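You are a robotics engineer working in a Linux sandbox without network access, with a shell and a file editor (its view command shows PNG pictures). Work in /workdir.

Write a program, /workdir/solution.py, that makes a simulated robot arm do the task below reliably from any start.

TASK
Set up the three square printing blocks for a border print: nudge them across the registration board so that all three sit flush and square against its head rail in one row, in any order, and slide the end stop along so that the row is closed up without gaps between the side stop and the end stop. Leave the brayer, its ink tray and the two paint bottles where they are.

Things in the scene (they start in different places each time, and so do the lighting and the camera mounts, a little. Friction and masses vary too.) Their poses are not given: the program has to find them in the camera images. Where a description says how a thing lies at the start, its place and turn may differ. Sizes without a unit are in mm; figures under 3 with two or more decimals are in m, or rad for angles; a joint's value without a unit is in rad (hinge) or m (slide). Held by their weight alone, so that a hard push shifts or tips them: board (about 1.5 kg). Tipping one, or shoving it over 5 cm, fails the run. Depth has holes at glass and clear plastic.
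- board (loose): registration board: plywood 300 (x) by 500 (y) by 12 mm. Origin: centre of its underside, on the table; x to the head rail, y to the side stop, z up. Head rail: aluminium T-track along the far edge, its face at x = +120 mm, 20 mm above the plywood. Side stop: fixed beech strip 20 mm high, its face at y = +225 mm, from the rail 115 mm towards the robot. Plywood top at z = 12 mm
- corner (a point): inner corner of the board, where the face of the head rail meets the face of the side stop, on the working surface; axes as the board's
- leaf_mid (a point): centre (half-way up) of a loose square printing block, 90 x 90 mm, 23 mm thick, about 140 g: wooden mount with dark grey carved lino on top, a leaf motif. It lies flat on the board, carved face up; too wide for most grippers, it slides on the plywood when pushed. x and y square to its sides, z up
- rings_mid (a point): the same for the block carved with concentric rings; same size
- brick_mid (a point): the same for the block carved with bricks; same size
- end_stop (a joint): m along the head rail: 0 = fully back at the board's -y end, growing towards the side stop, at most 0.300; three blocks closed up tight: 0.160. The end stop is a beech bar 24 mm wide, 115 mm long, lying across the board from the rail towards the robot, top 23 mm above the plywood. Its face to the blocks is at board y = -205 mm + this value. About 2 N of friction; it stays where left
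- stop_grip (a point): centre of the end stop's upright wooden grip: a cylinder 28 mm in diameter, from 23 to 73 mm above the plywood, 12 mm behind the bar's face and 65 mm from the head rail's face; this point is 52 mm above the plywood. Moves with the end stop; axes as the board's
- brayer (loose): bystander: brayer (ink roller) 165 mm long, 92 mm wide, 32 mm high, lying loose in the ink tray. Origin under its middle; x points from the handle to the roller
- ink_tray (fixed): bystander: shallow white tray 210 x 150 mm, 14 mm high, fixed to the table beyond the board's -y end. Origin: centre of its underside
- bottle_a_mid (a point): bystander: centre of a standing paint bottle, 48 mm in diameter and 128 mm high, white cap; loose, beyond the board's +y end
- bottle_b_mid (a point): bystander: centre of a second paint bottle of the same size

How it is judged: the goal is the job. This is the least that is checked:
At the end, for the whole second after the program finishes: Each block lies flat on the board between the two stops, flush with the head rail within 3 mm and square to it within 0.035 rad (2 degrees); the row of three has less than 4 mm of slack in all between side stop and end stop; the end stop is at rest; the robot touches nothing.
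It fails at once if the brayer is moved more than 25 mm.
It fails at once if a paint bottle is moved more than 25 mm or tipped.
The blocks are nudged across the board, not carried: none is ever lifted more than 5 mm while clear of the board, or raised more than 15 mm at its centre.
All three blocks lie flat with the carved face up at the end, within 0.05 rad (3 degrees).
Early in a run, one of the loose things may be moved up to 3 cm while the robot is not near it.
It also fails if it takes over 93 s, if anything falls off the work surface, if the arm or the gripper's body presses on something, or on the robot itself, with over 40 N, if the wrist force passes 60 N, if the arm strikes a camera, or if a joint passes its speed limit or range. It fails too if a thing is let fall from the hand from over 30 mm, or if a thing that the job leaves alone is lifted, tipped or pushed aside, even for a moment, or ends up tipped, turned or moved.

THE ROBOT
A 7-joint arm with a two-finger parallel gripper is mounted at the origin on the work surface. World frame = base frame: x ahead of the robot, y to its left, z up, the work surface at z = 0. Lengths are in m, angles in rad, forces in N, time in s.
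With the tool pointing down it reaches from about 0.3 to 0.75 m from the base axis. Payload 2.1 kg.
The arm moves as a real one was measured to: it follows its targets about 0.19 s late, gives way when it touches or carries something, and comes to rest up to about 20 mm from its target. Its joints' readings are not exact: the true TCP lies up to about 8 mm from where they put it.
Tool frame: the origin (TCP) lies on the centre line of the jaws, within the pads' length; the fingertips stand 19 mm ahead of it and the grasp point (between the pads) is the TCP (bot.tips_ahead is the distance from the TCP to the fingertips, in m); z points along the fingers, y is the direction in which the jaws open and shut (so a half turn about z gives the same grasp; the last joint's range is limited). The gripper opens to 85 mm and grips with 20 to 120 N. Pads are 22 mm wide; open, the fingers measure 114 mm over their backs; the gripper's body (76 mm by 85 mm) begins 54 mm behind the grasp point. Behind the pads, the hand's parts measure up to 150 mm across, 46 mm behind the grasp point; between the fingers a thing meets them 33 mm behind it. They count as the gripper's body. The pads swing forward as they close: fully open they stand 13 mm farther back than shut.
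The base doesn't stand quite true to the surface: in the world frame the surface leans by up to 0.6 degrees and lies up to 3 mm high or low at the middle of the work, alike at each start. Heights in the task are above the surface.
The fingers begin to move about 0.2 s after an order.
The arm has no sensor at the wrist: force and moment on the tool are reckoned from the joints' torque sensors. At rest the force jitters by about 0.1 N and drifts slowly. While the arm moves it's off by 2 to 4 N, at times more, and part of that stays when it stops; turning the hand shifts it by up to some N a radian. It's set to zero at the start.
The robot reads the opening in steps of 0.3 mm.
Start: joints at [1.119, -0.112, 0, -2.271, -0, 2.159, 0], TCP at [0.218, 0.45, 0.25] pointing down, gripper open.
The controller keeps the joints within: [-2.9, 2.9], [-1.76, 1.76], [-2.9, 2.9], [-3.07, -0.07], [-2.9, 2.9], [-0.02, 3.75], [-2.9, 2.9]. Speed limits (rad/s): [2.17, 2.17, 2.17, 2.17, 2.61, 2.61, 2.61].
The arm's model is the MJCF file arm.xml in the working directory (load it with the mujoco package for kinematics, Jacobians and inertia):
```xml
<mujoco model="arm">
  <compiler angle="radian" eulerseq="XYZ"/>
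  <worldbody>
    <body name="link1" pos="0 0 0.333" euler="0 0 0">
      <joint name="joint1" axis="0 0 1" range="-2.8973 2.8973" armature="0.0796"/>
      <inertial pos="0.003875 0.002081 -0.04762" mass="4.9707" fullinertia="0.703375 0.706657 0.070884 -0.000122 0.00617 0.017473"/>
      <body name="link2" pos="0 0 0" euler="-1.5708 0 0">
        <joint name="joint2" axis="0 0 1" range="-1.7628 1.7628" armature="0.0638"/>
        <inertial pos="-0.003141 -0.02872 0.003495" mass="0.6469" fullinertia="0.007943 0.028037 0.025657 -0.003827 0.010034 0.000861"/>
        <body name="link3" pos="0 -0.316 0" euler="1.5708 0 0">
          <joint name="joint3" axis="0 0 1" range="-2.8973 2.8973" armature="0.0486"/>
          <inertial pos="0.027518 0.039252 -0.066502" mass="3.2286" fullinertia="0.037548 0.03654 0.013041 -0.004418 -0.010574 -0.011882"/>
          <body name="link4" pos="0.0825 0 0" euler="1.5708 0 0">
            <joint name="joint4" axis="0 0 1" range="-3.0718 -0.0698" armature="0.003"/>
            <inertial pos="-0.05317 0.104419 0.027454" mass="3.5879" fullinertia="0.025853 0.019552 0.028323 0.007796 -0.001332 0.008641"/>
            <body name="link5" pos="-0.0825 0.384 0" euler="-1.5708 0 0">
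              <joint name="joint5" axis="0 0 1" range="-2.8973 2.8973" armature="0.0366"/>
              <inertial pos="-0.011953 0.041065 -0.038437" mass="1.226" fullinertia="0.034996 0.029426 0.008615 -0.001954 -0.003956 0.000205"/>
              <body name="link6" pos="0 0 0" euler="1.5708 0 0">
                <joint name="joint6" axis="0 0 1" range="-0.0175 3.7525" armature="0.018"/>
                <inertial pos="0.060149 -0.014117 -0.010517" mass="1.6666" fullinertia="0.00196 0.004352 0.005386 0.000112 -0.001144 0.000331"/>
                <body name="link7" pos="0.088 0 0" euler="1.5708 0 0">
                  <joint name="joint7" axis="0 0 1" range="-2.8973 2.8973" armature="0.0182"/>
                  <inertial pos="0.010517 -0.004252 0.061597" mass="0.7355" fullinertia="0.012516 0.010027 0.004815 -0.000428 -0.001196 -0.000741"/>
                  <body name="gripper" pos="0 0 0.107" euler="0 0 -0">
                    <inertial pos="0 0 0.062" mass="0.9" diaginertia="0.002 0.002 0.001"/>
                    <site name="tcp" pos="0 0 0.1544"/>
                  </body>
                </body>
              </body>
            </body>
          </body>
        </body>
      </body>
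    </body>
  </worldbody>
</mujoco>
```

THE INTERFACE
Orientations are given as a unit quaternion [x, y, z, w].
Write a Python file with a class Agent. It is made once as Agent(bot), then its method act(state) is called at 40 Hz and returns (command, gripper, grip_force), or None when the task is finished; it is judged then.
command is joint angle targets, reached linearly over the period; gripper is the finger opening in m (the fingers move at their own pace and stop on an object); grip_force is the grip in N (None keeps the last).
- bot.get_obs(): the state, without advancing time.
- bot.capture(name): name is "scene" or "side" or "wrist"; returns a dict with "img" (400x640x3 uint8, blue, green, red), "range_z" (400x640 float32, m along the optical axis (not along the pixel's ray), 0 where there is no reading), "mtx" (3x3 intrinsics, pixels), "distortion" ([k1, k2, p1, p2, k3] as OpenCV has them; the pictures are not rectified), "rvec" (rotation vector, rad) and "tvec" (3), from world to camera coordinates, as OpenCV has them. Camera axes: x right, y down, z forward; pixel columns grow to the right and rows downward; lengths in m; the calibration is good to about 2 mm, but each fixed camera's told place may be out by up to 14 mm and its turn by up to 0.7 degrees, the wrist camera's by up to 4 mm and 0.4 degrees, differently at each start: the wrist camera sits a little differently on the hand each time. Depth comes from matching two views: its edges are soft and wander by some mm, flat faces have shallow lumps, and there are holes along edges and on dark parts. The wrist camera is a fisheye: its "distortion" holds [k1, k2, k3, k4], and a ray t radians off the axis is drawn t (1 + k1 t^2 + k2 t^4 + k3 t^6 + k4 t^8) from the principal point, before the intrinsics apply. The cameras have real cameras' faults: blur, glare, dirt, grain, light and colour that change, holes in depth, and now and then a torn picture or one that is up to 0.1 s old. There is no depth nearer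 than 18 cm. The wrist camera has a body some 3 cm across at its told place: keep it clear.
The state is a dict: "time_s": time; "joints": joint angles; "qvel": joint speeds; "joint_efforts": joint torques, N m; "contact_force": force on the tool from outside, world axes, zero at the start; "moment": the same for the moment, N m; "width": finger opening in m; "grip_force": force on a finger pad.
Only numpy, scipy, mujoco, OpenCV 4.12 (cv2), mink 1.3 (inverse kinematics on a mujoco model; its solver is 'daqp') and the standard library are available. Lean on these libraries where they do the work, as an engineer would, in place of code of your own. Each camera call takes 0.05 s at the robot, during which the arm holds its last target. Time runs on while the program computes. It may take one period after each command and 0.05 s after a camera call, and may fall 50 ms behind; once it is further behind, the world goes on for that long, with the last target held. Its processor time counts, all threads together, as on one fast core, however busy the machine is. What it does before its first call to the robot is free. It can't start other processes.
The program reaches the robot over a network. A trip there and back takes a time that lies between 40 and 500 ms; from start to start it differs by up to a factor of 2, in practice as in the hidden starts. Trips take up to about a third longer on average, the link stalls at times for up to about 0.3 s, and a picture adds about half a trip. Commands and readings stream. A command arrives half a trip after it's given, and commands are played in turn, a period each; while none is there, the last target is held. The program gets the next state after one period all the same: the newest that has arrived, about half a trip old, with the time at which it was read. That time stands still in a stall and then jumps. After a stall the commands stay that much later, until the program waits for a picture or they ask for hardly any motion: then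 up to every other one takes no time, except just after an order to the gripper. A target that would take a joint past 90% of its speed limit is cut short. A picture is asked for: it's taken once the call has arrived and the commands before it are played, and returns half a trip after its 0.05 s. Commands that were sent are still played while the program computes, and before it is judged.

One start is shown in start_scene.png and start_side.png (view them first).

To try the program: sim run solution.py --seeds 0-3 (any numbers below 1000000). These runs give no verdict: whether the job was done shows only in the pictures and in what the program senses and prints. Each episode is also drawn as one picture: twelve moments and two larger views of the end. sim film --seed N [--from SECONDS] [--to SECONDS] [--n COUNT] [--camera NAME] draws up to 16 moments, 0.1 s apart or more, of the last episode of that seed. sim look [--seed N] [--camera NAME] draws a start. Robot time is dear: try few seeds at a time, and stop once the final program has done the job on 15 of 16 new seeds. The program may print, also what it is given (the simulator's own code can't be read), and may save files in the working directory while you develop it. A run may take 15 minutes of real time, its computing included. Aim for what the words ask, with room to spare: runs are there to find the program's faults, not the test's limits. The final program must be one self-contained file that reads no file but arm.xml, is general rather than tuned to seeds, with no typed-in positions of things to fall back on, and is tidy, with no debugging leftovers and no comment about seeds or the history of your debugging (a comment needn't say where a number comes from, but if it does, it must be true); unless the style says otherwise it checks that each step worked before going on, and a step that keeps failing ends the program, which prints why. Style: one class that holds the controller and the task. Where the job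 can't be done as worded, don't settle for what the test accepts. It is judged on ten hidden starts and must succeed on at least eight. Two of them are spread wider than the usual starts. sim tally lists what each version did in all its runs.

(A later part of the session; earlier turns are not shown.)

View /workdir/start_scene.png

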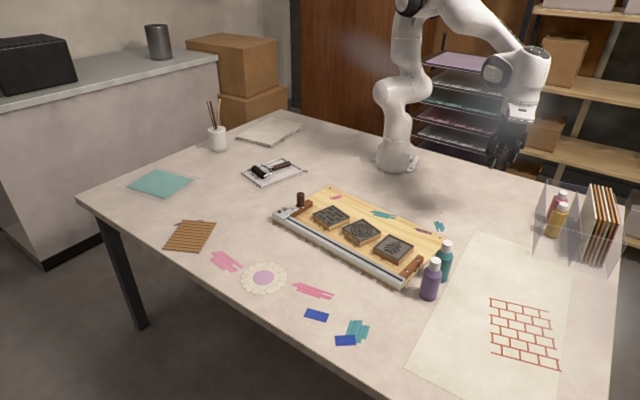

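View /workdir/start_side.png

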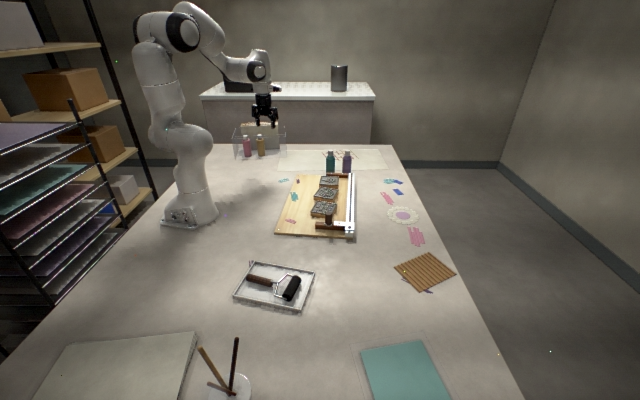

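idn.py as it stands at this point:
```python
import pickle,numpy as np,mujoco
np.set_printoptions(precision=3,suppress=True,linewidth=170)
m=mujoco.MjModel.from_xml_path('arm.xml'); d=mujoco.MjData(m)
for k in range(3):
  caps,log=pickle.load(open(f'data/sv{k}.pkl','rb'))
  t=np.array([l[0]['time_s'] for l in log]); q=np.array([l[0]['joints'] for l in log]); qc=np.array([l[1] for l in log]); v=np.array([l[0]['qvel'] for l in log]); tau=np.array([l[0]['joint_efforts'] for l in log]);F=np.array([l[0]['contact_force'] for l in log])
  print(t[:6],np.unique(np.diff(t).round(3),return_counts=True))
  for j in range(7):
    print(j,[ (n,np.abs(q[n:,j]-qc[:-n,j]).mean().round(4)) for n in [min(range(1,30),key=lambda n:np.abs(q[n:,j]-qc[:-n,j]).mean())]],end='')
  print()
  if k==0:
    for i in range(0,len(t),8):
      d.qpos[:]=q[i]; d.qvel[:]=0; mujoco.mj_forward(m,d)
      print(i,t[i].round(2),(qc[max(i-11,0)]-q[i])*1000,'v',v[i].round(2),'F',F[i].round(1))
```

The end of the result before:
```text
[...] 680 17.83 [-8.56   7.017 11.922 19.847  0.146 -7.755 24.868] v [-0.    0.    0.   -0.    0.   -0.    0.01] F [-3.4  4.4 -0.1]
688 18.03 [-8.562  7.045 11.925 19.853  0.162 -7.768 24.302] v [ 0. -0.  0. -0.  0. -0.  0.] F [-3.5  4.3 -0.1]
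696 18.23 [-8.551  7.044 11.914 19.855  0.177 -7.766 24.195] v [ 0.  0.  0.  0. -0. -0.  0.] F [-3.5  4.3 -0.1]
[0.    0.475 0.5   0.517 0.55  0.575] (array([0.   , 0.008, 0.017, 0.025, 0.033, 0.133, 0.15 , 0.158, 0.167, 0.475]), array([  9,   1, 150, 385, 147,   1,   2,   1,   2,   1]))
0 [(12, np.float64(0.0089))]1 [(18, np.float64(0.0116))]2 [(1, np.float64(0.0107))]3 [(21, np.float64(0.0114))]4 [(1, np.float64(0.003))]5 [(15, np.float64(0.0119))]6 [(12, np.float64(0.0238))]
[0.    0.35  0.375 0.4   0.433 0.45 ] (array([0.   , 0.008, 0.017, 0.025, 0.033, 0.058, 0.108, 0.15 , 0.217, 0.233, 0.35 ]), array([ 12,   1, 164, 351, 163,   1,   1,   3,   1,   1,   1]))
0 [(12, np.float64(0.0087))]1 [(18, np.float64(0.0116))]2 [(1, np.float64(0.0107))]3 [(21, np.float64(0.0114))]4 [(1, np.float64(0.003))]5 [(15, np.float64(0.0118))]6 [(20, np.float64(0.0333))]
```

```bash
cd /workdir; cat > idn.py <<'E'
import pickle,numpy as np,mujoco
from scipy.optimize import least_squares
np.set_printoptions(precision=3,suppress=True,linewidth=170)
m=mujoco.MjModel.from_xml_path('arm.xml'); d=mujoco.MjData(m)
caps,log=pickle.load(open(f'data/sv0.pkl','rb'))
t=np.array([l[0]['time_s'] for l in log]); q=np.array([l[0]['joints'] for l in log]); qc=np.array([l[1] for l in log]); v=np.array([l[0]['qvel'] for l in log])
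Kq=np.diag([40,30,50,25,35,25,10.]);Kx=np.diag([750,750,750,15,15,15.]);Dq=np.diag([4,6,5,5,3,2,1.]);Dx=np.diag([37,37,37,2,2,2.])
for i in range(40,580,12):
  d.qpos[:]=q[i]; mujoco.mj_forward(m,d); J=np.zeros((6,7)); mujoco.mj_jac(m,d,J[:3],J[3:],d.xpos[-1],m.nbody-1)
  print(i,'tau',((Kq+J.T@Kx@J)@(qc[i-7]-q[i])-(Dq+J.T@Dx@J)@v[i]).round(2),'v',v[i].round(2))
E
python idn.py
```

```text
40 tau [-5.29 -5.84 -4.17  1.54 -0.75 -0.77 -0.33] v [-0.58 -0.05 -0.04 -0.    0.   -0.01 -0.  ]
52 tau [-7.99 -5.89 -6.06  0.5  -1.07 -1.08 -0.28] v [-0.68 -0.13 -0.06 -0.03  0.   -0.08 -0.  ]
64 tau [-12.69  -6.23 -10.39   0.78  -1.48  -1.1    0.01] v [-0.79 -0.15 -0.03 -0.05 -0.   -0.09 -0.  ]
76 tau [-7.08 -5.44 -5.25  0.58 -1.32 -1.07 -0.19] v [-0.67 -0.14 -0.02 -0.06  0.   -0.08  0.  ]
88 tau [-3.94 -4.48 -2.46  0.59 -1.05 -0.97 -0.06] v [-0.4  -0.1  -0.   -0.05  0.   -0.05  0.  ]
100 tau [-1.55 -4.01 -0.17  0.64 -0.72 -0.88  0.09] v [-0.11 -0.03 -0.   -0.02  0.   -0.01 -0.  ]
112 tau [-1.44 -4.05  0.08  0.68 -0.62 -0.85  0.2 ] v [-0.  0. -0. -0. -0.  0.  0.]
124 tau [-1.48 -4.08  0.07  0.75 -0.64 -0.82  0.2 ] v [ 0. -0. -0. -0.  0. -0.  0.]
136 tau [-1.45 -4.09  0.07  0.75 -0.62 -0.82  0.21] v [-0. -0. -0. -0. -0. -0. -0.]
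148 tau [-1.49 -4.1   0.04  0.73 -0.63 -0.84  0.21] v [ 0.  0.  0.  0.  0.  0. -0.]
160 tau [-0.53 -3.46  0.89  0.47 -0.52 -0.66  0.25] v [-0.   -0.   -0.   -0.01 -0.    0.    0.  ]
172 tau [ 1.89 -1.27  2.6  -0.11 -0.15  0.22  0.57] v [ 0.02 -0.    0.03 -0.05 -0.   -0.    0.02]
184 tau [ 2.08  0.73  2.73 -0.73 -0.04  0.53  0.55] v [ 0.11  0.07  0.03 -0.08  0.    0.16  0.13]
196 tau [ 2.    0.25  2.64 -0.58  0.1   0.51  0.55] v [ 0.13  0.13  0.03 -0.08 -0.    0.21  0.16]
208 tau [ 1.62 -0.29  2.27 -0.22  0.19  0.53  0.53] v [ 0.12  0.11  0.03 -0.08 -0.    0.19  0.15]
220 tau [ 1.32 -0.58  1.96  0.01  0.25  0.6   0.53] v [ 0.09  0.08  0.02 -0.06  0.    0.13  0.11]
232 tau [ 1.24 -0.78  1.9   0.17  0.29  0.65  0.54] v [ 0.04  0.04  0.01 -0.03 -0.    0.07  0.06]
244 tau [ 1.12 -0.83  1.78  0.22  0.28  0.67  0.55] v [ 0.01  0.   -0.   -0.    0.    0.01  0.01]
256 tau [ 1.13 -0.82  1.77  0.22  0.29  0.68  0.56] v [0. 0. 0. 0. 0. 0. 0.]
268 tau [ 1.17 -0.8   1.81  0.18  0.28  0.67  0.56] v [-0.  0. -0.  0.  0. -0. -0.]
280 tau [ 1.13 -0.8   1.78  0.19  0.28  0.67  0.56] v [0. 0. 0. 0. 0. 0. 0.]
292 tau [ 1.03 -0.7   1.72  0.14  0.28  0.65  0.54] v [-0. -0. -0.  0. -0.  0.  0.]
304 tau [-2.15 -0.78 -0.95  0.2   0.11  0.67  0.32] v [-0.03 -0.    0.   -0.   -0.    0.   -0.  ]
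316 tau [-3.48 -0.68 -2.35  0.13 -0.31  0.64 -0.51] v [-0.19 -0.01  0.    0.   -0.    0.   -0.12]
328 tau [-3.45 -0.79 -2.4   0.22 -0.36  0.66 -0.48] v [-0.29 -0.   -0.02 -0.    0.    0.   -0.29]
340 tau [-3.73 -0.77 -2.58  0.17 -0.41  0.65 -0.5 ] v [-0.31 -0.   -0.02  0.   -0.    0.   -0.33]
352 tau [-2.72 -0.75 -1.68  0.14 -0.41  0.63 -0.47] v [-0.28 -0.   -0.01  0.   -0.    0.   -0.29]
364 tau [-2.21 -0.82 -1.19  0.25 -0.41  0.67 -0.49] v [-0.18  0.   -0.01 -0.   -0.    0.   -0.18]
376 tau [-1.97 -0.78 -0.93  0.21 -0.37  0.66 -0.49] v [-0.06 -0.    0.   -0.   -0.   -0.   -0.07]
388 tau [-2.02 -0.8  -0.89  0.18 -0.37  0.65 -0.51] v [-0.  0.  0.  0. -0.  0. -0.]
400 tau [-2.01 -0.8  -0.88  0.23 -0.37  0.68 -0.51] v [ 0. -0.  0. -0.  0. -0.  0.]
412 tau [-2.   -0.78 -0.87  0.21 -0.37  0.66 -0.52] v [-0. -0.  0. -0. -0.  0.  0.]
424 tau [-2.04 -0.83 -0.92  0.25 -0.38  0.69 -0.5 ] v [ 0.  0.  0. -0.  0. -0. -0.]
436 tau [-1.73 -0.83 -0.65  0.4  -0.32  0.71 -0.43] v [ 0.    0.    0.   -0.   -0.    0.   -0.08]
448 tau [ 0.98 -0.68  1.59  1.13 -0.19  0.8  -0.33] v [ 0.01  0.01 -0.    0.    0.    0.01 -0.38]
460 tau [ 1.15 -0.99  1.8   3.16  0.08  1.05  0.04] v [ 0.11  0.03  0.01  0.02 -0.    0.02 -0.71]
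472 tau [ 1.31 -1.01  1.93  3.52  0.12  1.11 -0.05] v [ 0.15  0.07  0.01  0.08 -0.   -0.   -0.94]
484 tau [ 0.88 -1.19  1.52  3.43  0.22  0.96  0.17] v [ 0.15  0.09  0.01  0.09  0.   -0.   -0.98]
496 tau [ 1.02 -1.44  1.65  3.59  0.1   0.88 -0.15] v [ 0.13  0.08  0.01  0.08 -0.    0.   -0.8 ]
508 tau [ 0.83 -1.65  1.49  3.61 -0.04  0.79 -0.32] v [ 0.07  0.05  0.    0.05  0.    0.   -0.48]
520 tau [ 0.69 -1.66  1.36  3.52 -0.16  0.69 -0.47] v [ 0.02  0.02 -0.    0.01 -0.    0.   -0.14]
532 tau [ 0.7  -1.64  1.32  3.52 -0.2   0.69 -0.51] v [ 0.    0.    0.   -0.    0.   -0.   -0.01]
544 tau [ 0.76 -1.6   1.38  3.46 -0.21  0.67 -0.52] v [-0.  0.  0.  0.  0.  0. -0.]
556 tau [ 0.78 -1.6   1.41  3.47 -0.2   0.67 -0.52] v [-0. -0. -0.  0. -0.  0.  0.]
568 tau [ 0.73 -1.63  1.36  3.49 -0.21  0.69 -0.51] v [ 0.  0.  0.  0.  0. -0.  0.]
```

```bash
cd /workdir; cat > solution.py <<'E'
"""Set three printing blocks against a board's head rail and close the row with the end stop.

The program looks down on the board with the wrist camera, does the one thing that is most
needed (push a block home with two fingertips, or slide the end stop), and looks again, until
a look shows the job done. Pushes end on contact, not at a position.

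Board coordinates: x to the head rail, y to the side stop, z = 0 on top of the plywood.
A block is (x, y, turn) in them. Lengths are in m, angles in rad, forces in N.
"""
from collections import deque
from itertools import product
from types import SimpleNamespace

import cv2
import mink
import mujoco
import numpy as np
from scipy.optimize import least_squares
from scipy.spatial.transform import Rotation

# The board and what is on it.
BOARD_X, BOARD_Y, PLYWOOD = 0.150, 0.250, 0.012
RAIL_X, RAIL_HEIGHT = 0.120, 0.020
SIDE_STOP_Y, SIDE_STOP_WIDTH, STOP_TIP_X = 0.225, 0.020, 0.005
BAR_WIDTH, BAR_HEIGHT = 0.024, 0.023
GRIP_X, GRIP_BEHIND, GRIP_RADIUS, GRIP_TOP = 0.055, 0.012, 0.014, 0.073
HALF, BLOCK_HEIGHT = 0.045, 0.023
HOME_X = RAIL_X - HALF
CLOSED_Y = SIDE_STOP_Y - 6 * HALF

# What a look must show for the job to count as done.
GAP_OK, TURN_OK, SLACK_OK = 0.0018, 0.022, 0.0022

# The hand.
PAD_HALF, FINGER_THICK, FINGER_LINK = 0.011, 0.0145, 0.057
HAND_HALF_WIDTH, HAND_HALF_DEPTH = 0.075, 0.040
LEAN = 0.2              # leaning back while pushing keeps the hand off the end stop's grip
PUSH_HEIGHT, HOVER_HEIGHT, STANDOFF = 0.008, 0.048, 0.015
STRADDLE_WIDTH, STRADDLE_HEIGHT = 0.062, 0.041

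# Motion.
DT = 0.025
LAG_STEPS = 11          # periods from a command to the reading that shows it
TRIM_GAIN, TRIM_LIMIT = 1.6, np.array([0.03] * 3 + [0.1] * 3)
PUSH_SPEED, CREEP_SPEED = 0.045, 0.010
CONTACT_FORCE, JAM_FORCE = 4.0, 12.0
TIME_LIMIT, STEP_TIME = 93.0, 14.0
MAX_TRIES = 4


def turn2(angle):
    c, s = np.cos(angle), np.sin(angle)
    return np.array([[c, -s], [s, c]])


def rigid(rotation, origin):
    pose = np.eye(4)
    pose[:3, :3], pose[:3, 3] = rotation, origin
    return pose


def planar(x, y, angle):
    return rigid(Rotation.from_euler("z", angle).as_matrix(), (x, y, 0))


def apply(pose, points):
    return points @ pose[:3, :3].T + pose[:3, 3]


def ease(u):
    u = np.clip(u, 0, 1)
    return u * u * (3 - 2 * u)


def box(x0, x1, y0, y1):
    """A rectangle as (x, y, turn, half length, half width)."""
    return np.array([(x0 + x1) / 2, (y0 + y1) / 2, 0, (x1 - x0) / 2, (y1 - y0) / 2])


def separation(a, b):
    """Gap between rectangles (or arrays of them) along their best separating axis; < 0: overlap."""
    gaps = []
    for p, q in ((a, b), (b, a)):
        dx, dy, turn = q[..., 0] - p[..., 0], q[..., 1] - p[..., 1], q[..., 2] - p[..., 2]
        c, s = np.cos(p[..., 2]), np.sin(p[..., 2])
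        cc, ss = np.abs(np.cos(turn)), np.abs(np.sin(turn))
        gaps.append(np.abs(c * dx + s * dy) - p[..., 3] - cc * q[..., 3] - ss * q[..., 4])
        gaps.append(np.abs(c * dy - s * dx) - p[..., 4] - ss * q[..., 3] - cc * q[..., 4])
    return np.max(gaps, axis=0)


class Agent:
    def __init__(self, bot):
        self.bot = bot
        model = mujoco.MjModel.from_xml_path("arm.xml")
        self.target, self.actual = mink.Configuration(model), mink.Configuration(model)
        self.tcp_task = mink.FrameTask("tcp", "site", position_cost=1.0, orientation_cost=0.5)
        self.posture_task = mink.PostureTask(model, cost=[0, 0, 0.05, 0, 0, 0, 0])
        self.posture_task.set_target(np.zeros(7))
        self.limits = [mink.ConfigurationLimit(model),
                       mink.VelocityLimit(model, {f"joint{i}": 1.7 for i in range(1, 8)})]

        self.state = None
        self.tcp = None                 # TCP pose by the joints' readings
        self.reference = None           # TCP pose wanted now
        self.references = deque(maxlen=LAG_STEPS)
        self.forces = deque(maxlen=6)
        self.fresh = False              # whether the state is newer than the one before
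        self.trim = np.zeros(6)         # added to the reference against sag and joint friction
        self.width = STRADDLE_WIDTH

        self.rays = None
        self.board = None               # board coordinates -> world
        self.blocks = None              # sorted along y
        self.stop_y = None              # the end stop's face
        self.tall = None                # xy of tall things beside the board
        self.height_error = None        # felt minus seen height of the plywood
        self.rail_errors = []           # felt minus seen x of the rail
        self.task = self.run()

    def act(self, state):
        self.fresh = self.state is None or state["time_s"] > self.state["time_s"]
        self.state = state
        self.actual.update(np.array(state["joints"]))
        self.tcp = self.actual.get_transform_frame_to_world("tcp", "site").as_matrix()
        self.forces.append(np.array(state["contact_force"]))
        try:
            next(self.task)
        except StopIteration:
            return None
        return self.target.q.copy(), self.width, None

    # ------------------------------------------------------------------ the task

    def run(self):
        self.target.update(np.array(self.state["joints"]))
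        self.reference = self.tcp.copy()
        try:
            yield from self.find_board()
            yield from self.set_up_row()
            print(f"done at {self.state['time_s']:.1f} s: {self.summary()}")
        except RuntimeError as reason:
            print(f"gave up at {self.state['time_s']:.1f} s: {reason}")

    def find_board(self):
        """Look over the space in front of the robot from high up until the board shows."""
        for bearing in (0.0, -0.5, 0.5):
            pose = planar(0, 0, bearing) @ rigid(np.diag([1.0, -1, -1]), (0.53, 0, 0.42))
            yield from self.travel(pose)
            yield from self.come_to_rest()
            for _ in range(2):
                self.board = self.locate_board(self.take_view(), np.eye(4), first=True)
                if self.board is not None:
                    return
        raise RuntimeError("the board was not found")

    def set_up_row(self):
        tries = {}
        while True:
            yield from self.look()
            astray = [i for i, block in enumerate(self.blocks) if not self.is_home(block)]
            if not astray and self.slack() < SLACK_OK:
                return
            if self.state["time_s"] > TIME_LIMIT - STEP_TIME:
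                raise RuntimeError(f"no time for another step: {self.summary()}")
            # Closing the row can disturb the blocks a little, so small faults wait until after it.
            if self.slack() > 0.01:
                astray = [i for i in astray if not self.is_home(self.blocks[i], margin=1.5)]
            if astray:
                plan = self.plan_push(astray)
                name, step = f"pushing block {plan.index + 1}", self.push_block(plan)
            else:
                name, step = "closing the row", self.close_row()
            tries[name] = tries.get(name, 0) + 1
            if tries[name] > MAX_TRIES:
                raise RuntimeError(f"{name} keeps failing: {self.summary()}")
            outcome = yield from step
            print(f"{self.state['time_s']:.1f} s, {name}: {outcome}")

    @staticmethod
    def rail_gap(block):
        """Mean gap between a block's front face and the rail."""
        return HOME_X - block[0]

    def is_home(self, block, margin=1.0):
        return self.rail_gap(block) < margin * GAP_OK and abs(block[2]) < margin * TURN_OK

    def slack(self):
        return CLOSED_Y - self.stop_y

    def summary(self):
        gaps = ", ".join(f"{1000 * self.rail_gap(b):.1f}" for b in self.blocks)
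        turns = ", ".join(f"{np.degrees(b[2]):.1f}" for b in self.blocks)
        return f"rail gaps {gaps} mm; turns {turns} deg; slack {1000 * self.slack():.1f} mm"

    def push_block(self, plan):
        """Set two fingertips down behind a block and push it along its path onto the rail."""
        self.width = plan.width
        x, y, heading = plan.tips[0]
        yield from self.travel(self.hand_pose(x, y, HOVER_HEIGHT, heading, LEAN))
        yield from self.settle()
        landed = yield from self.set_down(x, y, heading)
        if not landed:
            yield from self.withdraw(0.0, HOVER_HEIGHT)
            return "the fingers did not get down behind the block"
        path = [self.hand_pose(x, y, PUSH_HEIGHT, heading, LEAN) for x, y, heading in plan.tips]
        forward = self.board[:3, 0]
        doubt = 0.007 if self.rail_errors else 0.012
        outcome, overshoot = yield from self.push(path, forward, doubt)
        if outcome == "contact" and abs(overshoot) < doubt:
            self.rail_errors.append(self.felt_offset()[0] + overshoot)
        yield from self.withdraw(-0.010 * forward, HOVER_HEIGHT)
        return outcome

    def set_down(self, x, y, heading):
        """Lower the fingertips to pushing height; the first time, feel for the plywood."""
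        down = -self.board[:3, 2]
        low = self.hand_pose(x, y, PUSH_HEIGHT, heading, LEAN)
        if self.height_error is not None:
            if (yield from self.follow([self.reference, low], 0.05, down, 2 * CONTACT_FORCE)):
                return False
        else:
            surface = self.hand_pose(x, y, 0.0, heading, LEAN)
            outcome, overshoot = yield from self.push([self.reference, surface], down, 0.012)
            if outcome != "contact" or overshoot < -0.014:
                return False
            self.height_error = -overshoot
            low = self.hand_pose(x, y, PUSH_HEIGHT, heading, LEAN)
            yield from self.follow([self.reference, low], 0.04)
        yield from self.settle()
        return True

    def close_row(self):
        """Straddle the end stop's grip and slide it, and the blocks before it, to the side stop."""
        self.width = STRADDLE_WIDTH
        start = self.stop_y - GRIP_BEHIND
        end = CLOSED_Y - GRIP_BEHIND + STRADDLE_WIDTH / 2 - GRIP_RADIUS
        above = GRIP_TOP + 0.022
        yield from self.travel(self.hand_pose(GRIP_X, start, above))
        yield from self.settle()
        path = [self.hand_pose(GRIP_X, y, STRADDLE_HEIGHT) for y in (start, end)]
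        if (yield from self.follow([self.reference, path[0]], 0.06, -self.board[:3, 2], 2 * CONTACT_FORCE)):
            yield from self.withdraw(0.0, above)
            return "the fingers did not get down around the grip"
        along = self.board[:3, 1]
        outcome, _ = yield from self.push(path, along, 0.012)
        yield from self.withdraw(-0.014 * along, above)
        return outcome

    # ------------------------------------------------------------------ planning

    @staticmethod
    def block_path(block, crab):
        """Poses of a block that is squared up on its way to the rail, drifting sideways by crab."""
        x, y, turn = block
        run = max(HOME_X - x, 0.001)
        ahead = np.linspace(0, run, 16)
        turning = np.clip(0.08 * abs(turn), 0.4 * run, 0.9 * run)
        turns = turn * np.clip(1 - ahead / turning, 0, 1)
        aside = np.r_[0, np.cumsum(np.diff(ahead) * np.tan(np.clip(turns[1:] + crab, -1, 1)))]
        return np.c_[x + ahead, y + aside, turns]

    def plan_push(self, candidates):
        """Choose the block, path and finger placing that keep best clear of everything else."""
        def shapes(poses, half_length, half_width):
            return np.c_[poses, np.tile((half_length, half_width), (len(poses), 1))]

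        def shifted(poses, ahead, aside):
            c, s = np.cos(poses[:, 2]), np.sin(poses[:, 2])
            return poses + np.c_[c * ahead - s * aside, s * ahead + c * aside, 0 * c]

        def crowding(moving, fixed, wanted):
            gaps = separation(moving[:, None], fixed[None])
            return np.maximum(wanted - gaps, 0)

        stops = [box(STOP_TIP_X, RAIL_X, SIDE_STOP_Y, SIDE_STOP_Y + SIDE_STOP_WIDTH),
                 box(STOP_TIP_X, RAIL_X, self.stop_y - BAR_WIDTH, self.stop_y)]
        tall = shapes(np.c_[self.tall, np.zeros(len(self.tall))], 0, 0)
        best = None
        for index, crab in product(candidates, np.linspace(-0.45, 0.45, 7)):
            others = np.vstack([stops, shapes(np.delete(self.blocks, index, axis=0), HALF, HALF)])
            path = self.block_path(self.blocks[index], crab)
            rubbing = crowding(shapes(path, HALF, HALF), others, 0.008)
            path_cost = rubbing.sum(axis=1).mean() + rubbing[-1].sum() + 0.008 * abs(crab)
            for width, aside in ((0.054, 0), (0.036, 0), (0.030, -0.010), (0.030, 0.010)):
                tips = shifted(path, -HALF - PAD_HALF, aside)
                tips = np.vstack([shifted(tips[:1], -STANDOFF, 0), tips])
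                hand = shapes(shifted(tips, -0.015, 0), HAND_HALF_DEPTH, HAND_HALF_WIDTH)
                if crowding(hand, tall, 0.006).any():
                    continue
                fingers = shapes(tips, PAD_HALF, width / 2 + FINGER_THICK)
                cost = (path_cost + 2 * crowding(fingers, others, 0.010).max()
                        + 20 * crowding(hand, tall, 0.020).max(initial=0) ** 2 / 0.02
                        + 0.1 * (0.054 - width) + 0.2 * abs(aside) - 0.002 * self.blocks[index][1])
                if best is None or cost < best.cost:
                    best = SimpleNamespace(cost=cost, index=index, width=width, tips=tips)
        if best is None:
            raise RuntimeError("no push keeps the hand clear of the things beside the board")
        return best

    # ------------------------------------------------------------------ motion

    def felt_offset(self):
        """Where the joints put things, less where the camera does, as far as touch has shown."""
        return np.array([np.median(self.rail_errors) if self.rail_errors else 0.0, 0.0,
                         self.height_error or 0.0])

    def hand_pose(self, x, y, height, heading=0.0, lean=0.0):
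        """TCP pose for fingertips centred on board (x, y) with their lowest edge at height."""
        rotation = Rotation.from_euler("ZYX", (heading, -lean, np.pi)).as_matrix()
        swing = FINGER_LINK - np.sqrt(FINGER_LINK ** 2 - (self.width / 2 - 0.005) ** 2)
        tips = np.array([x, y, height + PAD_HALF * np.sin(lean)]) + self.felt_offset()
        return self.board @ rigid(rotation, tips - (self.bot.tips_ahead - swing) * rotation[:, 2])

    @staticmethod
    def difference(a, b):
        """Shift and rotation vector, in world axes, from pose b to pose a."""
        return np.r_[a[:3, 3] - b[:3, 3], Rotation.from_matrix(a[:3, :3] @ b[:3, :3].T).as_rotvec()]

    @staticmethod
    def moved(pose, change):
        return rigid(Rotation.from_rotvec(change[3:]).as_matrix() @ pose[:3, :3], pose[:3, 3] + change[:3])

    def error(self):
        """How far the TCP is from where it should be by now, allowing for the arm's lag."""
        return self.difference(self.references[0], self.tcp)

    def resistance(self, direction):
        return -np.mean(self.forces, axis=0) @ direction

    def command(self, pose, yielding=None):
        """Send one period's target. The trim learns, except along a direction that is to yield."""
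        self.reference = pose
        self.references.append(pose)
        recent = self.difference(pose, self.references[0])
        slow = np.linalg.norm(recent[:3]) < 0.03 and np.linalg.norm(recent[3:]) < 0.2
        if slow and self.fresh:
            error = self.error()
            if yielding is not None:
                error[:3] -= yielding * (error[:3] @ yielding)
            self.trim = np.clip(self.trim + TRIM_GAIN * DT * error, -TRIM_LIMIT, TRIM_LIMIT)
        self.tcp_task.set_target(mink.SE3.from_matrix(self.moved(pose, self.trim)))
        velocity = mink.solve_ik(self.target, [self.tcp_task, self.posture_task], DT, "daqp",
                                 damping=1e-5, limits=self.limits)
        self.target.integrate_inplace(velocity, DT)
        yield

    def travel(self, goal):
        """Move through free space: up before across, across before down."""
        start = self.reference
        change = self.difference(goal, start)
        duration = 0.6 + max(np.linalg.norm(change[:3]) / 0.32, np.linalg.norm(change[3:]) / 0.9)
        steps = int(duration / DT)
        for u in np.arange(1, steps + 1) / steps:
            share = np.full(6, ease((u - 0.15) / 0.85 if change[2] > 0 else u / 0.85))
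            share[2] = ease(u)
            yield from self.command(self.moved(start, change * share))

    def settle(self):
        """Give the trim time to bring the TCP onto its reference."""
        for _ in range(int(1.2 / DT)):
            yield from self.command(self.reference)
            if np.linalg.norm(self.difference(self.reference, self.tcp)[:3]) < 0.0025:
                return

    def come_to_rest(self):
        """Hold the target until the arm is still enough for a picture."""
        still = 0
        for _ in range(int(2.0 / DT)):
            self.references.append(self.reference)
            yield
            still = still + self.fresh if np.abs(self.state["qvel"]).max() < 0.015 else 0
            if still >= 4:
                return

    def follow(self, path, speed, direction=None, limit=None, short=0.0):
        """Track poses at a steady speed, ending short of the last. True if a force stopped it."""
        changes = [self.difference(b, a) for a, b in zip(path, path[1:])]
        lengths = [max(np.linalg.norm(c[:3]), 0.06 * np.linalg.norm(c[3:]), 1e-6) for c in changes]
        marks = np.r_[0, np.cumsum(lengths)]
        end = max(marks[-1] - short, 0)
        free = None if direction is None else self.resistance(direction)
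        for distance in np.linspace(0, end, int(end / (speed * DT)) + 2)[1:]:
            i = min(np.searchsorted(marks, distance, "right"), len(changes)) - 1
            yield from self.command(self.moved(path[i], changes[i] * (distance - marks[i]) / lengths[i]))
            if direction is not None and self.resistance(direction) - free > limit:
                return True
        return False

    def push(self, path, direction, doubt):
        """Follow a path whose end, known to within doubt, is against something fixed.

        Returns how the push ended and how far beyond the path's end the TCP got.
        """
        def beyond(pose):
            return (pose[:3, 3] - path[-1][:3, 3]) @ direction

        if (yield from self.follow(path, PUSH_SPEED, direction, JAM_FORCE, short=doubt)):
            return "blocked on the way", beyond(self.tcp)
        start = self.reference
        rest = self.difference(path[-1], start)
        remaining = max(-beyond(start), 1e-4)
        readings = deque(maxlen=int(1.5 / DT))
        for distance in np.arange(0, remaining + doubt + 0.010, CREEP_SPEED * DT):
            change = rest * min(distance / remaining, 1.0)
            change[:3] += max(distance - remaining, 0.0) * direction
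            yield from self.command(self.moved(start, change), yielding=direction)
            readings.append((self.resistance(direction), self.error()[:3] @ direction))
            force_rise, lag_rise = readings[-1] - np.min(readings, axis=0)
            if force_rise > CONTACT_FORCE and lag_rise > 0.002:
                return "contact", beyond(self.tcp)
        return "no contact", beyond(self.tcp)

    def withdraw(self, back, lift):
        """Take the load off, back away from where the TCP really is, and lift."""
        clear = self.reference.copy()
        clear[:3, 3] = self.tcp[:3, 3] + back
        raised = clear.copy()
        raised[:3, 3] += lift * self.board[:3, 2]
        yield from self.follow([self.reference, clear], 0.06)
        for _ in range(6):
            yield from self.command(clear)
        yield from self.follow([clear, raised], 0.12)

    # ------------------------------------------------------------------ seeing

    def look(self):
        """Measure the board, the end stop and the blocks from above."""
        for x, y, height in ((0.075, 0.02, 0.26), (0.05, 0.0, 0.34), (0.10, 0.04, 0.34)):
            yield from self.travel(self.hand_pose(x, y, height))
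            yield from self.come_to_rest()
            for _ in range(2):
                if self.measure(self.take_view()):
                    return
        raise RuntimeError("the board, the end stop and three blocks could not be made out")

    def take_view(self):
        """A wrist depth picture as heights above the plywood, or None if it shows no such level."""
        shot = self.bot.capture("wrist")
        matrix, distortion = np.array(shot["mtx"], float), np.array(shot["distortion"], float)
        depth = np.array(shot["range_z"], np.float32)
        if self.rays is None:
            pixels = np.indices(depth.shape, float)[::-1].reshape(2, -1).T[:, None]
            flat = cv2.fisheye.undistortPoints(np.ascontiguousarray(pixels), matrix, distortion)
            self.rays = np.dstack([flat.reshape(*depth.shape, 2), np.ones(depth.shape)])
        to_camera = rigid(cv2.Rodrigues(np.array(shot["rvec"], float))[0], np.ravel(shot["tvec"]))

        valid = (depth > 0).astype(np.float32)
        support = cv2.blur(valid, (3, 3))
        filled = np.where(support > 0.4, cv2.blur(depth, (3, 3)) / np.maximum(support, 0.1), np.nan)
        points = apply(np.linalg.inv(to_camera), self.rays * np.where(valid, depth, filled)[..., None])
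        plane = self.plywood_plane(points[::6, ::6].reshape(-1, 3))
        if plane is None:
            return None
        heights = (points[..., 2] - points[..., :2] @ plane[:2] - plane[2]).astype(np.float32)
        return SimpleNamespace(points=points, heights=heights, plane=plane, to_camera=to_camera,
                               matrix=matrix, distortion=distortion)

    @staticmethod
    def plywood_plane(points):
        """(a, b, c) of z = a x + b y + c for the level that lies one plywood above the table."""
        points = points[np.abs(points[:, 2]) < 0.04]
        if len(points) < 500:
            return None
        design, z = np.c_[points[:, :2], np.ones(len(points))], points[:, 2]
        triples = np.random.default_rng(0).integers(len(z), size=(150, 3))
        planes = (np.linalg.pinv(design[triples]) @ z[triples][..., None])[..., 0]
        planes = planes[np.abs(planes[:, :2]).max(axis=1) < 0.05]
        if not len(planes):
            return None
        plane = planes[np.argmax((np.abs(planes @ design.T - z) < 0.002).sum(axis=1))]
        # The largest plane is either the plywood or the table.
        above = z - design @ plane
        if np.sum(np.abs(above - PLYWOOD) < 0.003) > np.sum(np.abs(above + PLYWOOD) < 0.003):
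            plane = plane + (0, 0, PLYWOOD)
        for _ in range(3):
            near = np.abs(z - design @ plane) < 0.003
            if near.sum() < 150:
                return None
            plane = np.linalg.lstsq(design[near], z[near], rcond=None)[0]
        return plane

    @staticmethod
    def onto_plane(frame, plane):
        """The frame with the same place and heading, laid on the plane."""
        normal = np.array([-plane[0], -plane[1], 1.0])
        normal /= np.linalg.norm(normal)
        side = np.cross(normal, frame[:3, 0])
        side /= np.linalg.norm(side)
        x, y = frame[:2, 3]
        return rigid(np.c_[np.cross(side, normal), side, normal], (x, y, plane @ (x, y, 1)))

    @staticmethod
    def height_map(view, frame, level, corner, shape, cell):
        """Heights seen through a grid (rows along x, columns along y) at a level of the frame."""
        pose = view.to_camera @ frame
        grid_to_ray = np.c_[cell * pose[:3, 1], cell * pose[:3, 0], apply(pose, np.r_[corner, level])]
        maps = cv2.fisheye.initUndistortRectifyMap(view.matrix, view.distortion, np.eye(3),
                                                   np.linalg.inv(grid_to_ray), shape[::-1], cv2.CV_32FC1)
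        return cv2.remap(view.heights, *maps, cv2.INTER_NEAREST, borderValue=np.nan)

    def locate_board(self, view, guess, first=False):
        """Rough board frame, by matching its outline, rail and side stop to the height map."""
        if view is None:
            return None
        cell = 0.005
        if first:
            guess = np.linalg.inv(view.to_camera) @ planar(0, 0, np.pi / 2)
        frame = self.onto_plane(guess, view.plane)
        reach = np.array([0.50, 0.60] if first else [0.28, 0.36])
        heights = self.height_map(view, frame, 0.01, -reach, tuple((2 * reach / cell).round().astype(int) + 1), cell)
        image = np.nan_to_num(np.dstack([np.sign(heights + PLYWOOD / 2), np.sign(heights - RAIL_HEIGHT / 2)]))
        half = np.array([55, 60] if first else [44, 58])
        grid = np.moveaxis(np.indices(2 * half + 1), 0, -1) * cell - half * cell
        best = (-np.inf,)
        for angle in np.radians(np.arange(-42, 43, 3) if first else np.arange(-10, 11, 2)):
            x, y = np.moveaxis(grid @ turn2(angle), -1, 0)
            outside = np.maximum(np.abs(x) - BOARD_X, np.abs(y) - BOARD_Y)
            fence = (outside < 0) & ((x > RAIL_X) | (y > SIDE_STOP_Y) & (x > STOP_TIP_X))
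            template = np.dstack([-np.sign(outside) * (np.abs(outside) < 0.03), 2.0 * fence]).astype(np.float32)
            _, score, _, (column, row) = cv2.minMaxLoc(cv2.matchTemplate(image, template, cv2.TM_CCORR))
            if score > best[0]:
                best = (score, score / np.abs(template).sum(), (np.array([row, column]) + half) * cell - reach, angle)
        _, agreement, centre, angle = best
        return frame @ planar(*centre, angle) if agreement > 0.35 else None

    @staticmethod
    def find_edges(view, frame, start, end, top, foot):
        """Points of a step edge near the line from start to end, with its low side to the right.

        Returns the points found and the edge's nominal outward normal.
        """
        start, end = np.array(start), np.array(end)
        length = np.linalg.norm(end - start)
        normal = turn2(-np.pi / 2) @ (end - start) / length
        line = np.linspace(start, end, int(length / 0.003) + 1)
        offsets = np.linspace(-0.009, 0.009, 37)
        pose = view.to_camera @ frame
        # A face turned to the camera shows half its height there; a hidden one, at its top edge.
        facing = (np.linalg.inv(pose)[:2, 3] - line) @ normal > 0
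        middle = (top + foot) / 2
        probes = np.zeros((len(line), len(offsets), 3))
        probes[..., :2] = line[:, None] + offsets[:, None] * normal
        probes[..., 2] = np.where(facing, middle, top)[:, None]
        rays = apply(pose, probes)
        pixels = cv2.fisheye.distortPoints((rays[..., :2] / rays[..., 2:]).reshape(-1, 1, 2), view.matrix, view.distortion)
        pixels = pixels.reshape(len(line), -1, 2).astype(np.float32)
        share = (cv2.remap(view.heights, pixels, None, cv2.INTER_LINEAR, borderValue=np.nan) - middle) / (top - foot)
        falls = (share[:, :-1] > 0) & (share[:, 1:] <= 0)
        clean = (falls.sum(axis=1) == 1) & (share.min(axis=1) < -0.3) & (np.abs(share.max(axis=1) - 0.5) < 0.25)
        rows, columns = np.nonzero(falls & clean[:, None])
        before, after = share[rows, columns], share[rows, columns + 1]
        found = offsets[columns] + (offsets[1] - offsets[0]) * before / (before - after)
        return line[rows] + found[:, None] * normal, normal

    def fit_outline(self, view, frame, edges, stiffness):
        """Fit (x, y, turn, scale - 1) of an outline to its edges, each (start, end, top, foot).

        stiffness holds each parameter to zero. Returns them, and the count of points on each edge.
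        """
        found = [self.find_edges(view, frame, *edge) for edge in edges]
        points = np.vstack([p for p, _ in found])
        normals = np.vstack([np.tile(n, (len(p), 1)) for p, n in found])
        distances = np.concatenate([np.full(len(p), n @ edge[0]) for (p, n), edge in zip(found, edges)])

        def misfit(v):
            local = (points - v[:2]) @ turn2(v[2]) / (1 + v[3])
            return np.r_[np.sum(local * normals, axis=1) - distances, stiffness * v]

        fit = least_squares(misfit, np.zeros(4), loss="soft_l1", f_scale=0.001, x_scale=(1, 1, 10, 5), gtol=1e-12)
        close = np.split(np.abs(fit.fun[:-4]) < 0.002, np.cumsum([len(p) for p, _ in found])[:-1])
        return fit.x, np.array([c.sum() for c in close])

    def refine_board(self, view, frame):
        """The exact board frame and the scale at which the camera sees it, or None."""
        x, y, inset = BOARD_X, BOARD_Y, 0.008
        edges = [((RAIL_X, SIDE_STOP_Y - inset), (RAIL_X, -y + inset), RAIL_HEIGHT, 0),
                 ((x, -y + inset), (x, y - inset), RAIL_HEIGHT, -PLYWOOD),
                 ((-x + inset, -y), (RAIL_X - inset, -y), 0, -PLYWOOD),
                 ((STOP_TIP_X - inset, y), (-x + inset, y), 0, -PLYWOOD),
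                 ((STOP_TIP_X + inset, SIDE_STOP_Y), (RAIL_X - inset, SIDE_STOP_Y), RAIL_HEIGHT, 0),
                 ((-x, y - inset), (-x, -y + inset), 0, -PLYWOOD)]
        for _ in range(2):
            fit, counts = self.fit_outline(view, frame, edges, np.array([0.1, 0.1, 0.01, 0.05]))
            frame = frame @ planar(*fit[:3])
        self.debug=(fit,counts)
        seen = counts[:2].sum() > 40 and counts[2] > 10 and counts[3:5].sum() > 10
        return (frame, 1 + fit[3]) if seen else None

    def locate_stop(self, view, frame, points):
        """y of the end stop's face: roughly from its grip, exactly from its bar; or None."""
        grip = points[(np.abs(points[:, 2] - GRIP_TOP) < 0.008) & (np.abs(points[:, 0] - GRIP_X) < 0.03)
                      & (np.abs(points[:, 1]) < BOARD_Y)]
        if len(grip) < 20:
            return None
        face = np.median(grip[:, 1]) + GRIP_BEHIND
        near, far = STOP_TIP_X + 0.005, RAIL_X - 0.030
        edges = [((far, 0), (near, 0), BAR_HEIGHT, 0), ((near, -BAR_WIDTH), (far, -BAR_WIDTH), BAR_HEIGHT, 0)]
        for _ in range(2):
            fit, counts = self.fit_outline(view, frame @ planar(0, face, 0), edges, np.array([1, 0.01, 100, 100]))
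            face += fit[1]
        return face if counts.sum() >= 5 else None

    def locate_blocks(self, view, frame, stop_y):
        """The three blocks, each by a template search and then a fit to its free edges; or None."""
        cell, corner = 0.002, np.array([-0.200, -0.300])
        heights = self.height_map(view, frame, BLOCK_HEIGHT, corner, (200, 300), cell)
        x, y = corner[:, None, None] + cell * np.indices(heights.shape)
        between_stops = (y < SIDE_STOP_Y) & (y > stop_y) | (x < STOP_TIP_X - 0.004) & (np.abs(y) < BOARD_Y)
        image = np.nan_to_num(np.sign(heights - 0.6 * BLOCK_HEIGHT))
        image[~between_stops | (x > RAIL_X)] = -1
        grid = np.moveaxis(np.indices((73, 73)), 0, -1) * cell - 36 * cell
        angles = np.radians(np.arange(-45, 45, 3))
        templates = []
        for angle in angles:
            outside = np.abs(grid @ turn2(angle)).max(axis=-1) - HALF
            templates.append(np.where(outside < 0, 1.0, -0.5 * (outside < 0.006)).astype(np.float32))
        a, b = HALF, HALF - 0.007
        edges = [(turn2(k * np.pi / 2) @ (a, -b), turn2(k * np.pi / 2) @ (a, b), BLOCK_HEIGHT, 0) for k in range(4)]
        blocks = []
        for _ in range(3):
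            matches = [cv2.minMaxLoc(cv2.matchTemplate(image, t, cv2.TM_CCORR)) for t in templates]
            best = np.argmax([m[1] for m in matches])
            block = np.r_[corner + cell * (np.array(matches[best][3][::-1]) + 36), angles[best]]
            for _ in range(2):
                fit, counts = self.fit_outline(view, frame @ planar(*block), edges, np.array([0.3, 0.3, 0.01, 100]))
                block += np.r_[turn2(block[2]) @ fit[:2], fit[2]]
            inside = np.abs((np.dstack([x, y]) - block[:2]) @ turn2(block[2])).max(axis=-1) < HALF
            if image[inside].mean() < 0.65 or counts.sum() < 15:
                return None
            image[inside] = -1
            blocks.append(block)
        return np.array(sorted(blocks, key=lambda block: block[1]))

    def measure(self, view):
        """Update all that is known of the scene from one view. False if it does not show it all."""
        rough = self.locate_board(view, self.board)
        exact = None if rough is None else self.refine_board(view, rough)
        if exact is None:
            return False
        self.board, scale = exact
        frame = self.board @ np.diag([scale, scale, 1, 1])
        points = apply(np.linalg.inv(frame), view.points[::2, ::2].reshape(-1, 3))
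        stop_y = self.locate_stop(view, frame, points)
        blocks = None if stop_y is None else self.locate_blocks(view, frame, stop_y)
        if blocks is None:
            return False
        self.stop_y, self.blocks = stop_y, blocks
        tall = points[(points[:, 2] > 0.035) & (points[:, 2] < 0.125) & (np.abs(points[:, 1]) > BOARD_Y)
                      & (np.abs(points[:, 1]) < BOARD_Y + 0.06), :2]
        cells, counts = np.unique(np.round(tall / 0.004), axis=0, return_counts=True)
        self.tall = cells[counts >= 2] * 0.004
        return True
E
cat > off.py <<'E'
import pickle,numpy as np,time,cv2
from solution import *
np.set_printoptions(precision=4,suppress=True,linewidth=150)
class B:
    tips_ahead=.019
    def capture(s,n): return s.c
for k in range(3):
    caps,log=pickle.load(open(f'data/sv{k}.pkl','rb'))
    b=B(); a=Agent(b); b.c=caps[3]
    t=time.process_time(); v=a.take_view(); t1=time.process_time(); a.board=a.locate_board(v,np.eye(4),True); t2=time.process_time()
    print(a.board); ok=a.measure(v); print(ok,t1-t,t2-t1,time.process_time()-t2,a.debug,a.stop_y,a.blocks)
    if ok:
        t=time.process_time();p=a.plan_push([0,1,2]);print(time.process_time()-t,p.index,p.width,p.cost,p.tips[[0,-1]])
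E
python off.py
```

```text
[[ 0.9868 -0.1614 -0.016   0.553 ]
 [ 0.1614  0.9869  0.0009 -0.0301]
 [ 0.0157 -0.0035  0.9999  0.0159]
 [ 0.      0.      0.      1.    ]]
False 0.1492269249999998 0.4936197550000001 0.0933741669999999 (array([-0.    ,  0.0001, -0.0005, -0.006 ]), array([ 27,  23,  41,  44,  31, 162])) None None
[[ 0.995   0.0983 -0.0151  0.4425]
 [-0.0984  0.9951 -0.0033  0.0644]
 [ 0.0147  0.0048  0.9999  0.0125]
 [ 0.      0.      0.      1.    ]]
True 0.13150498300000013 0.44522261100000016 0.3868788799999998 (array([-0.    , -0.    , -0.0002, -0.0041]), array([121, 106,  65,  35,  24,  44])) -0.1855260835203186 [[ 0.0132 -0.0957 -0.1982]
 [ 0.0048  0.0326 -0.2641]
 [ 0.0227  0.1614  0.0921]]
0.05175562700000036 2 0.054 -0.0003227107791998164 [[-0.048   0.1548  0.0921]
 [ 0.019   0.1622  0.    ]]
[[ 0.9948  0.1001 -0.0173  0.5177]
 [-0.1     0.995   0.0031  0.0347]
 [ 0.0175 -0.0014  0.9998  0.0155]
 [ 0.      0.      0.      1.    ]]
True 0.11491798900000028 0.35226010500000005 0.4262001409999998 (array([ 0.    , -0.    ,  0.    , -0.0035]), array([ 31,  15,  67,  44,  25, 158])) -0.1968122245246104 [[ 0.0371 -0.0984 -0.2081]
 [ 0.0145  0.0343  0.1858]
 [ 0.0353  0.1613 -0.2367]]
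0.07782437400000042 2 0.054 -0.0003226043765117825 [[-0.0337  0.1779 -0.2367]
 [ 0.019   0.1594  0.    ]]
```

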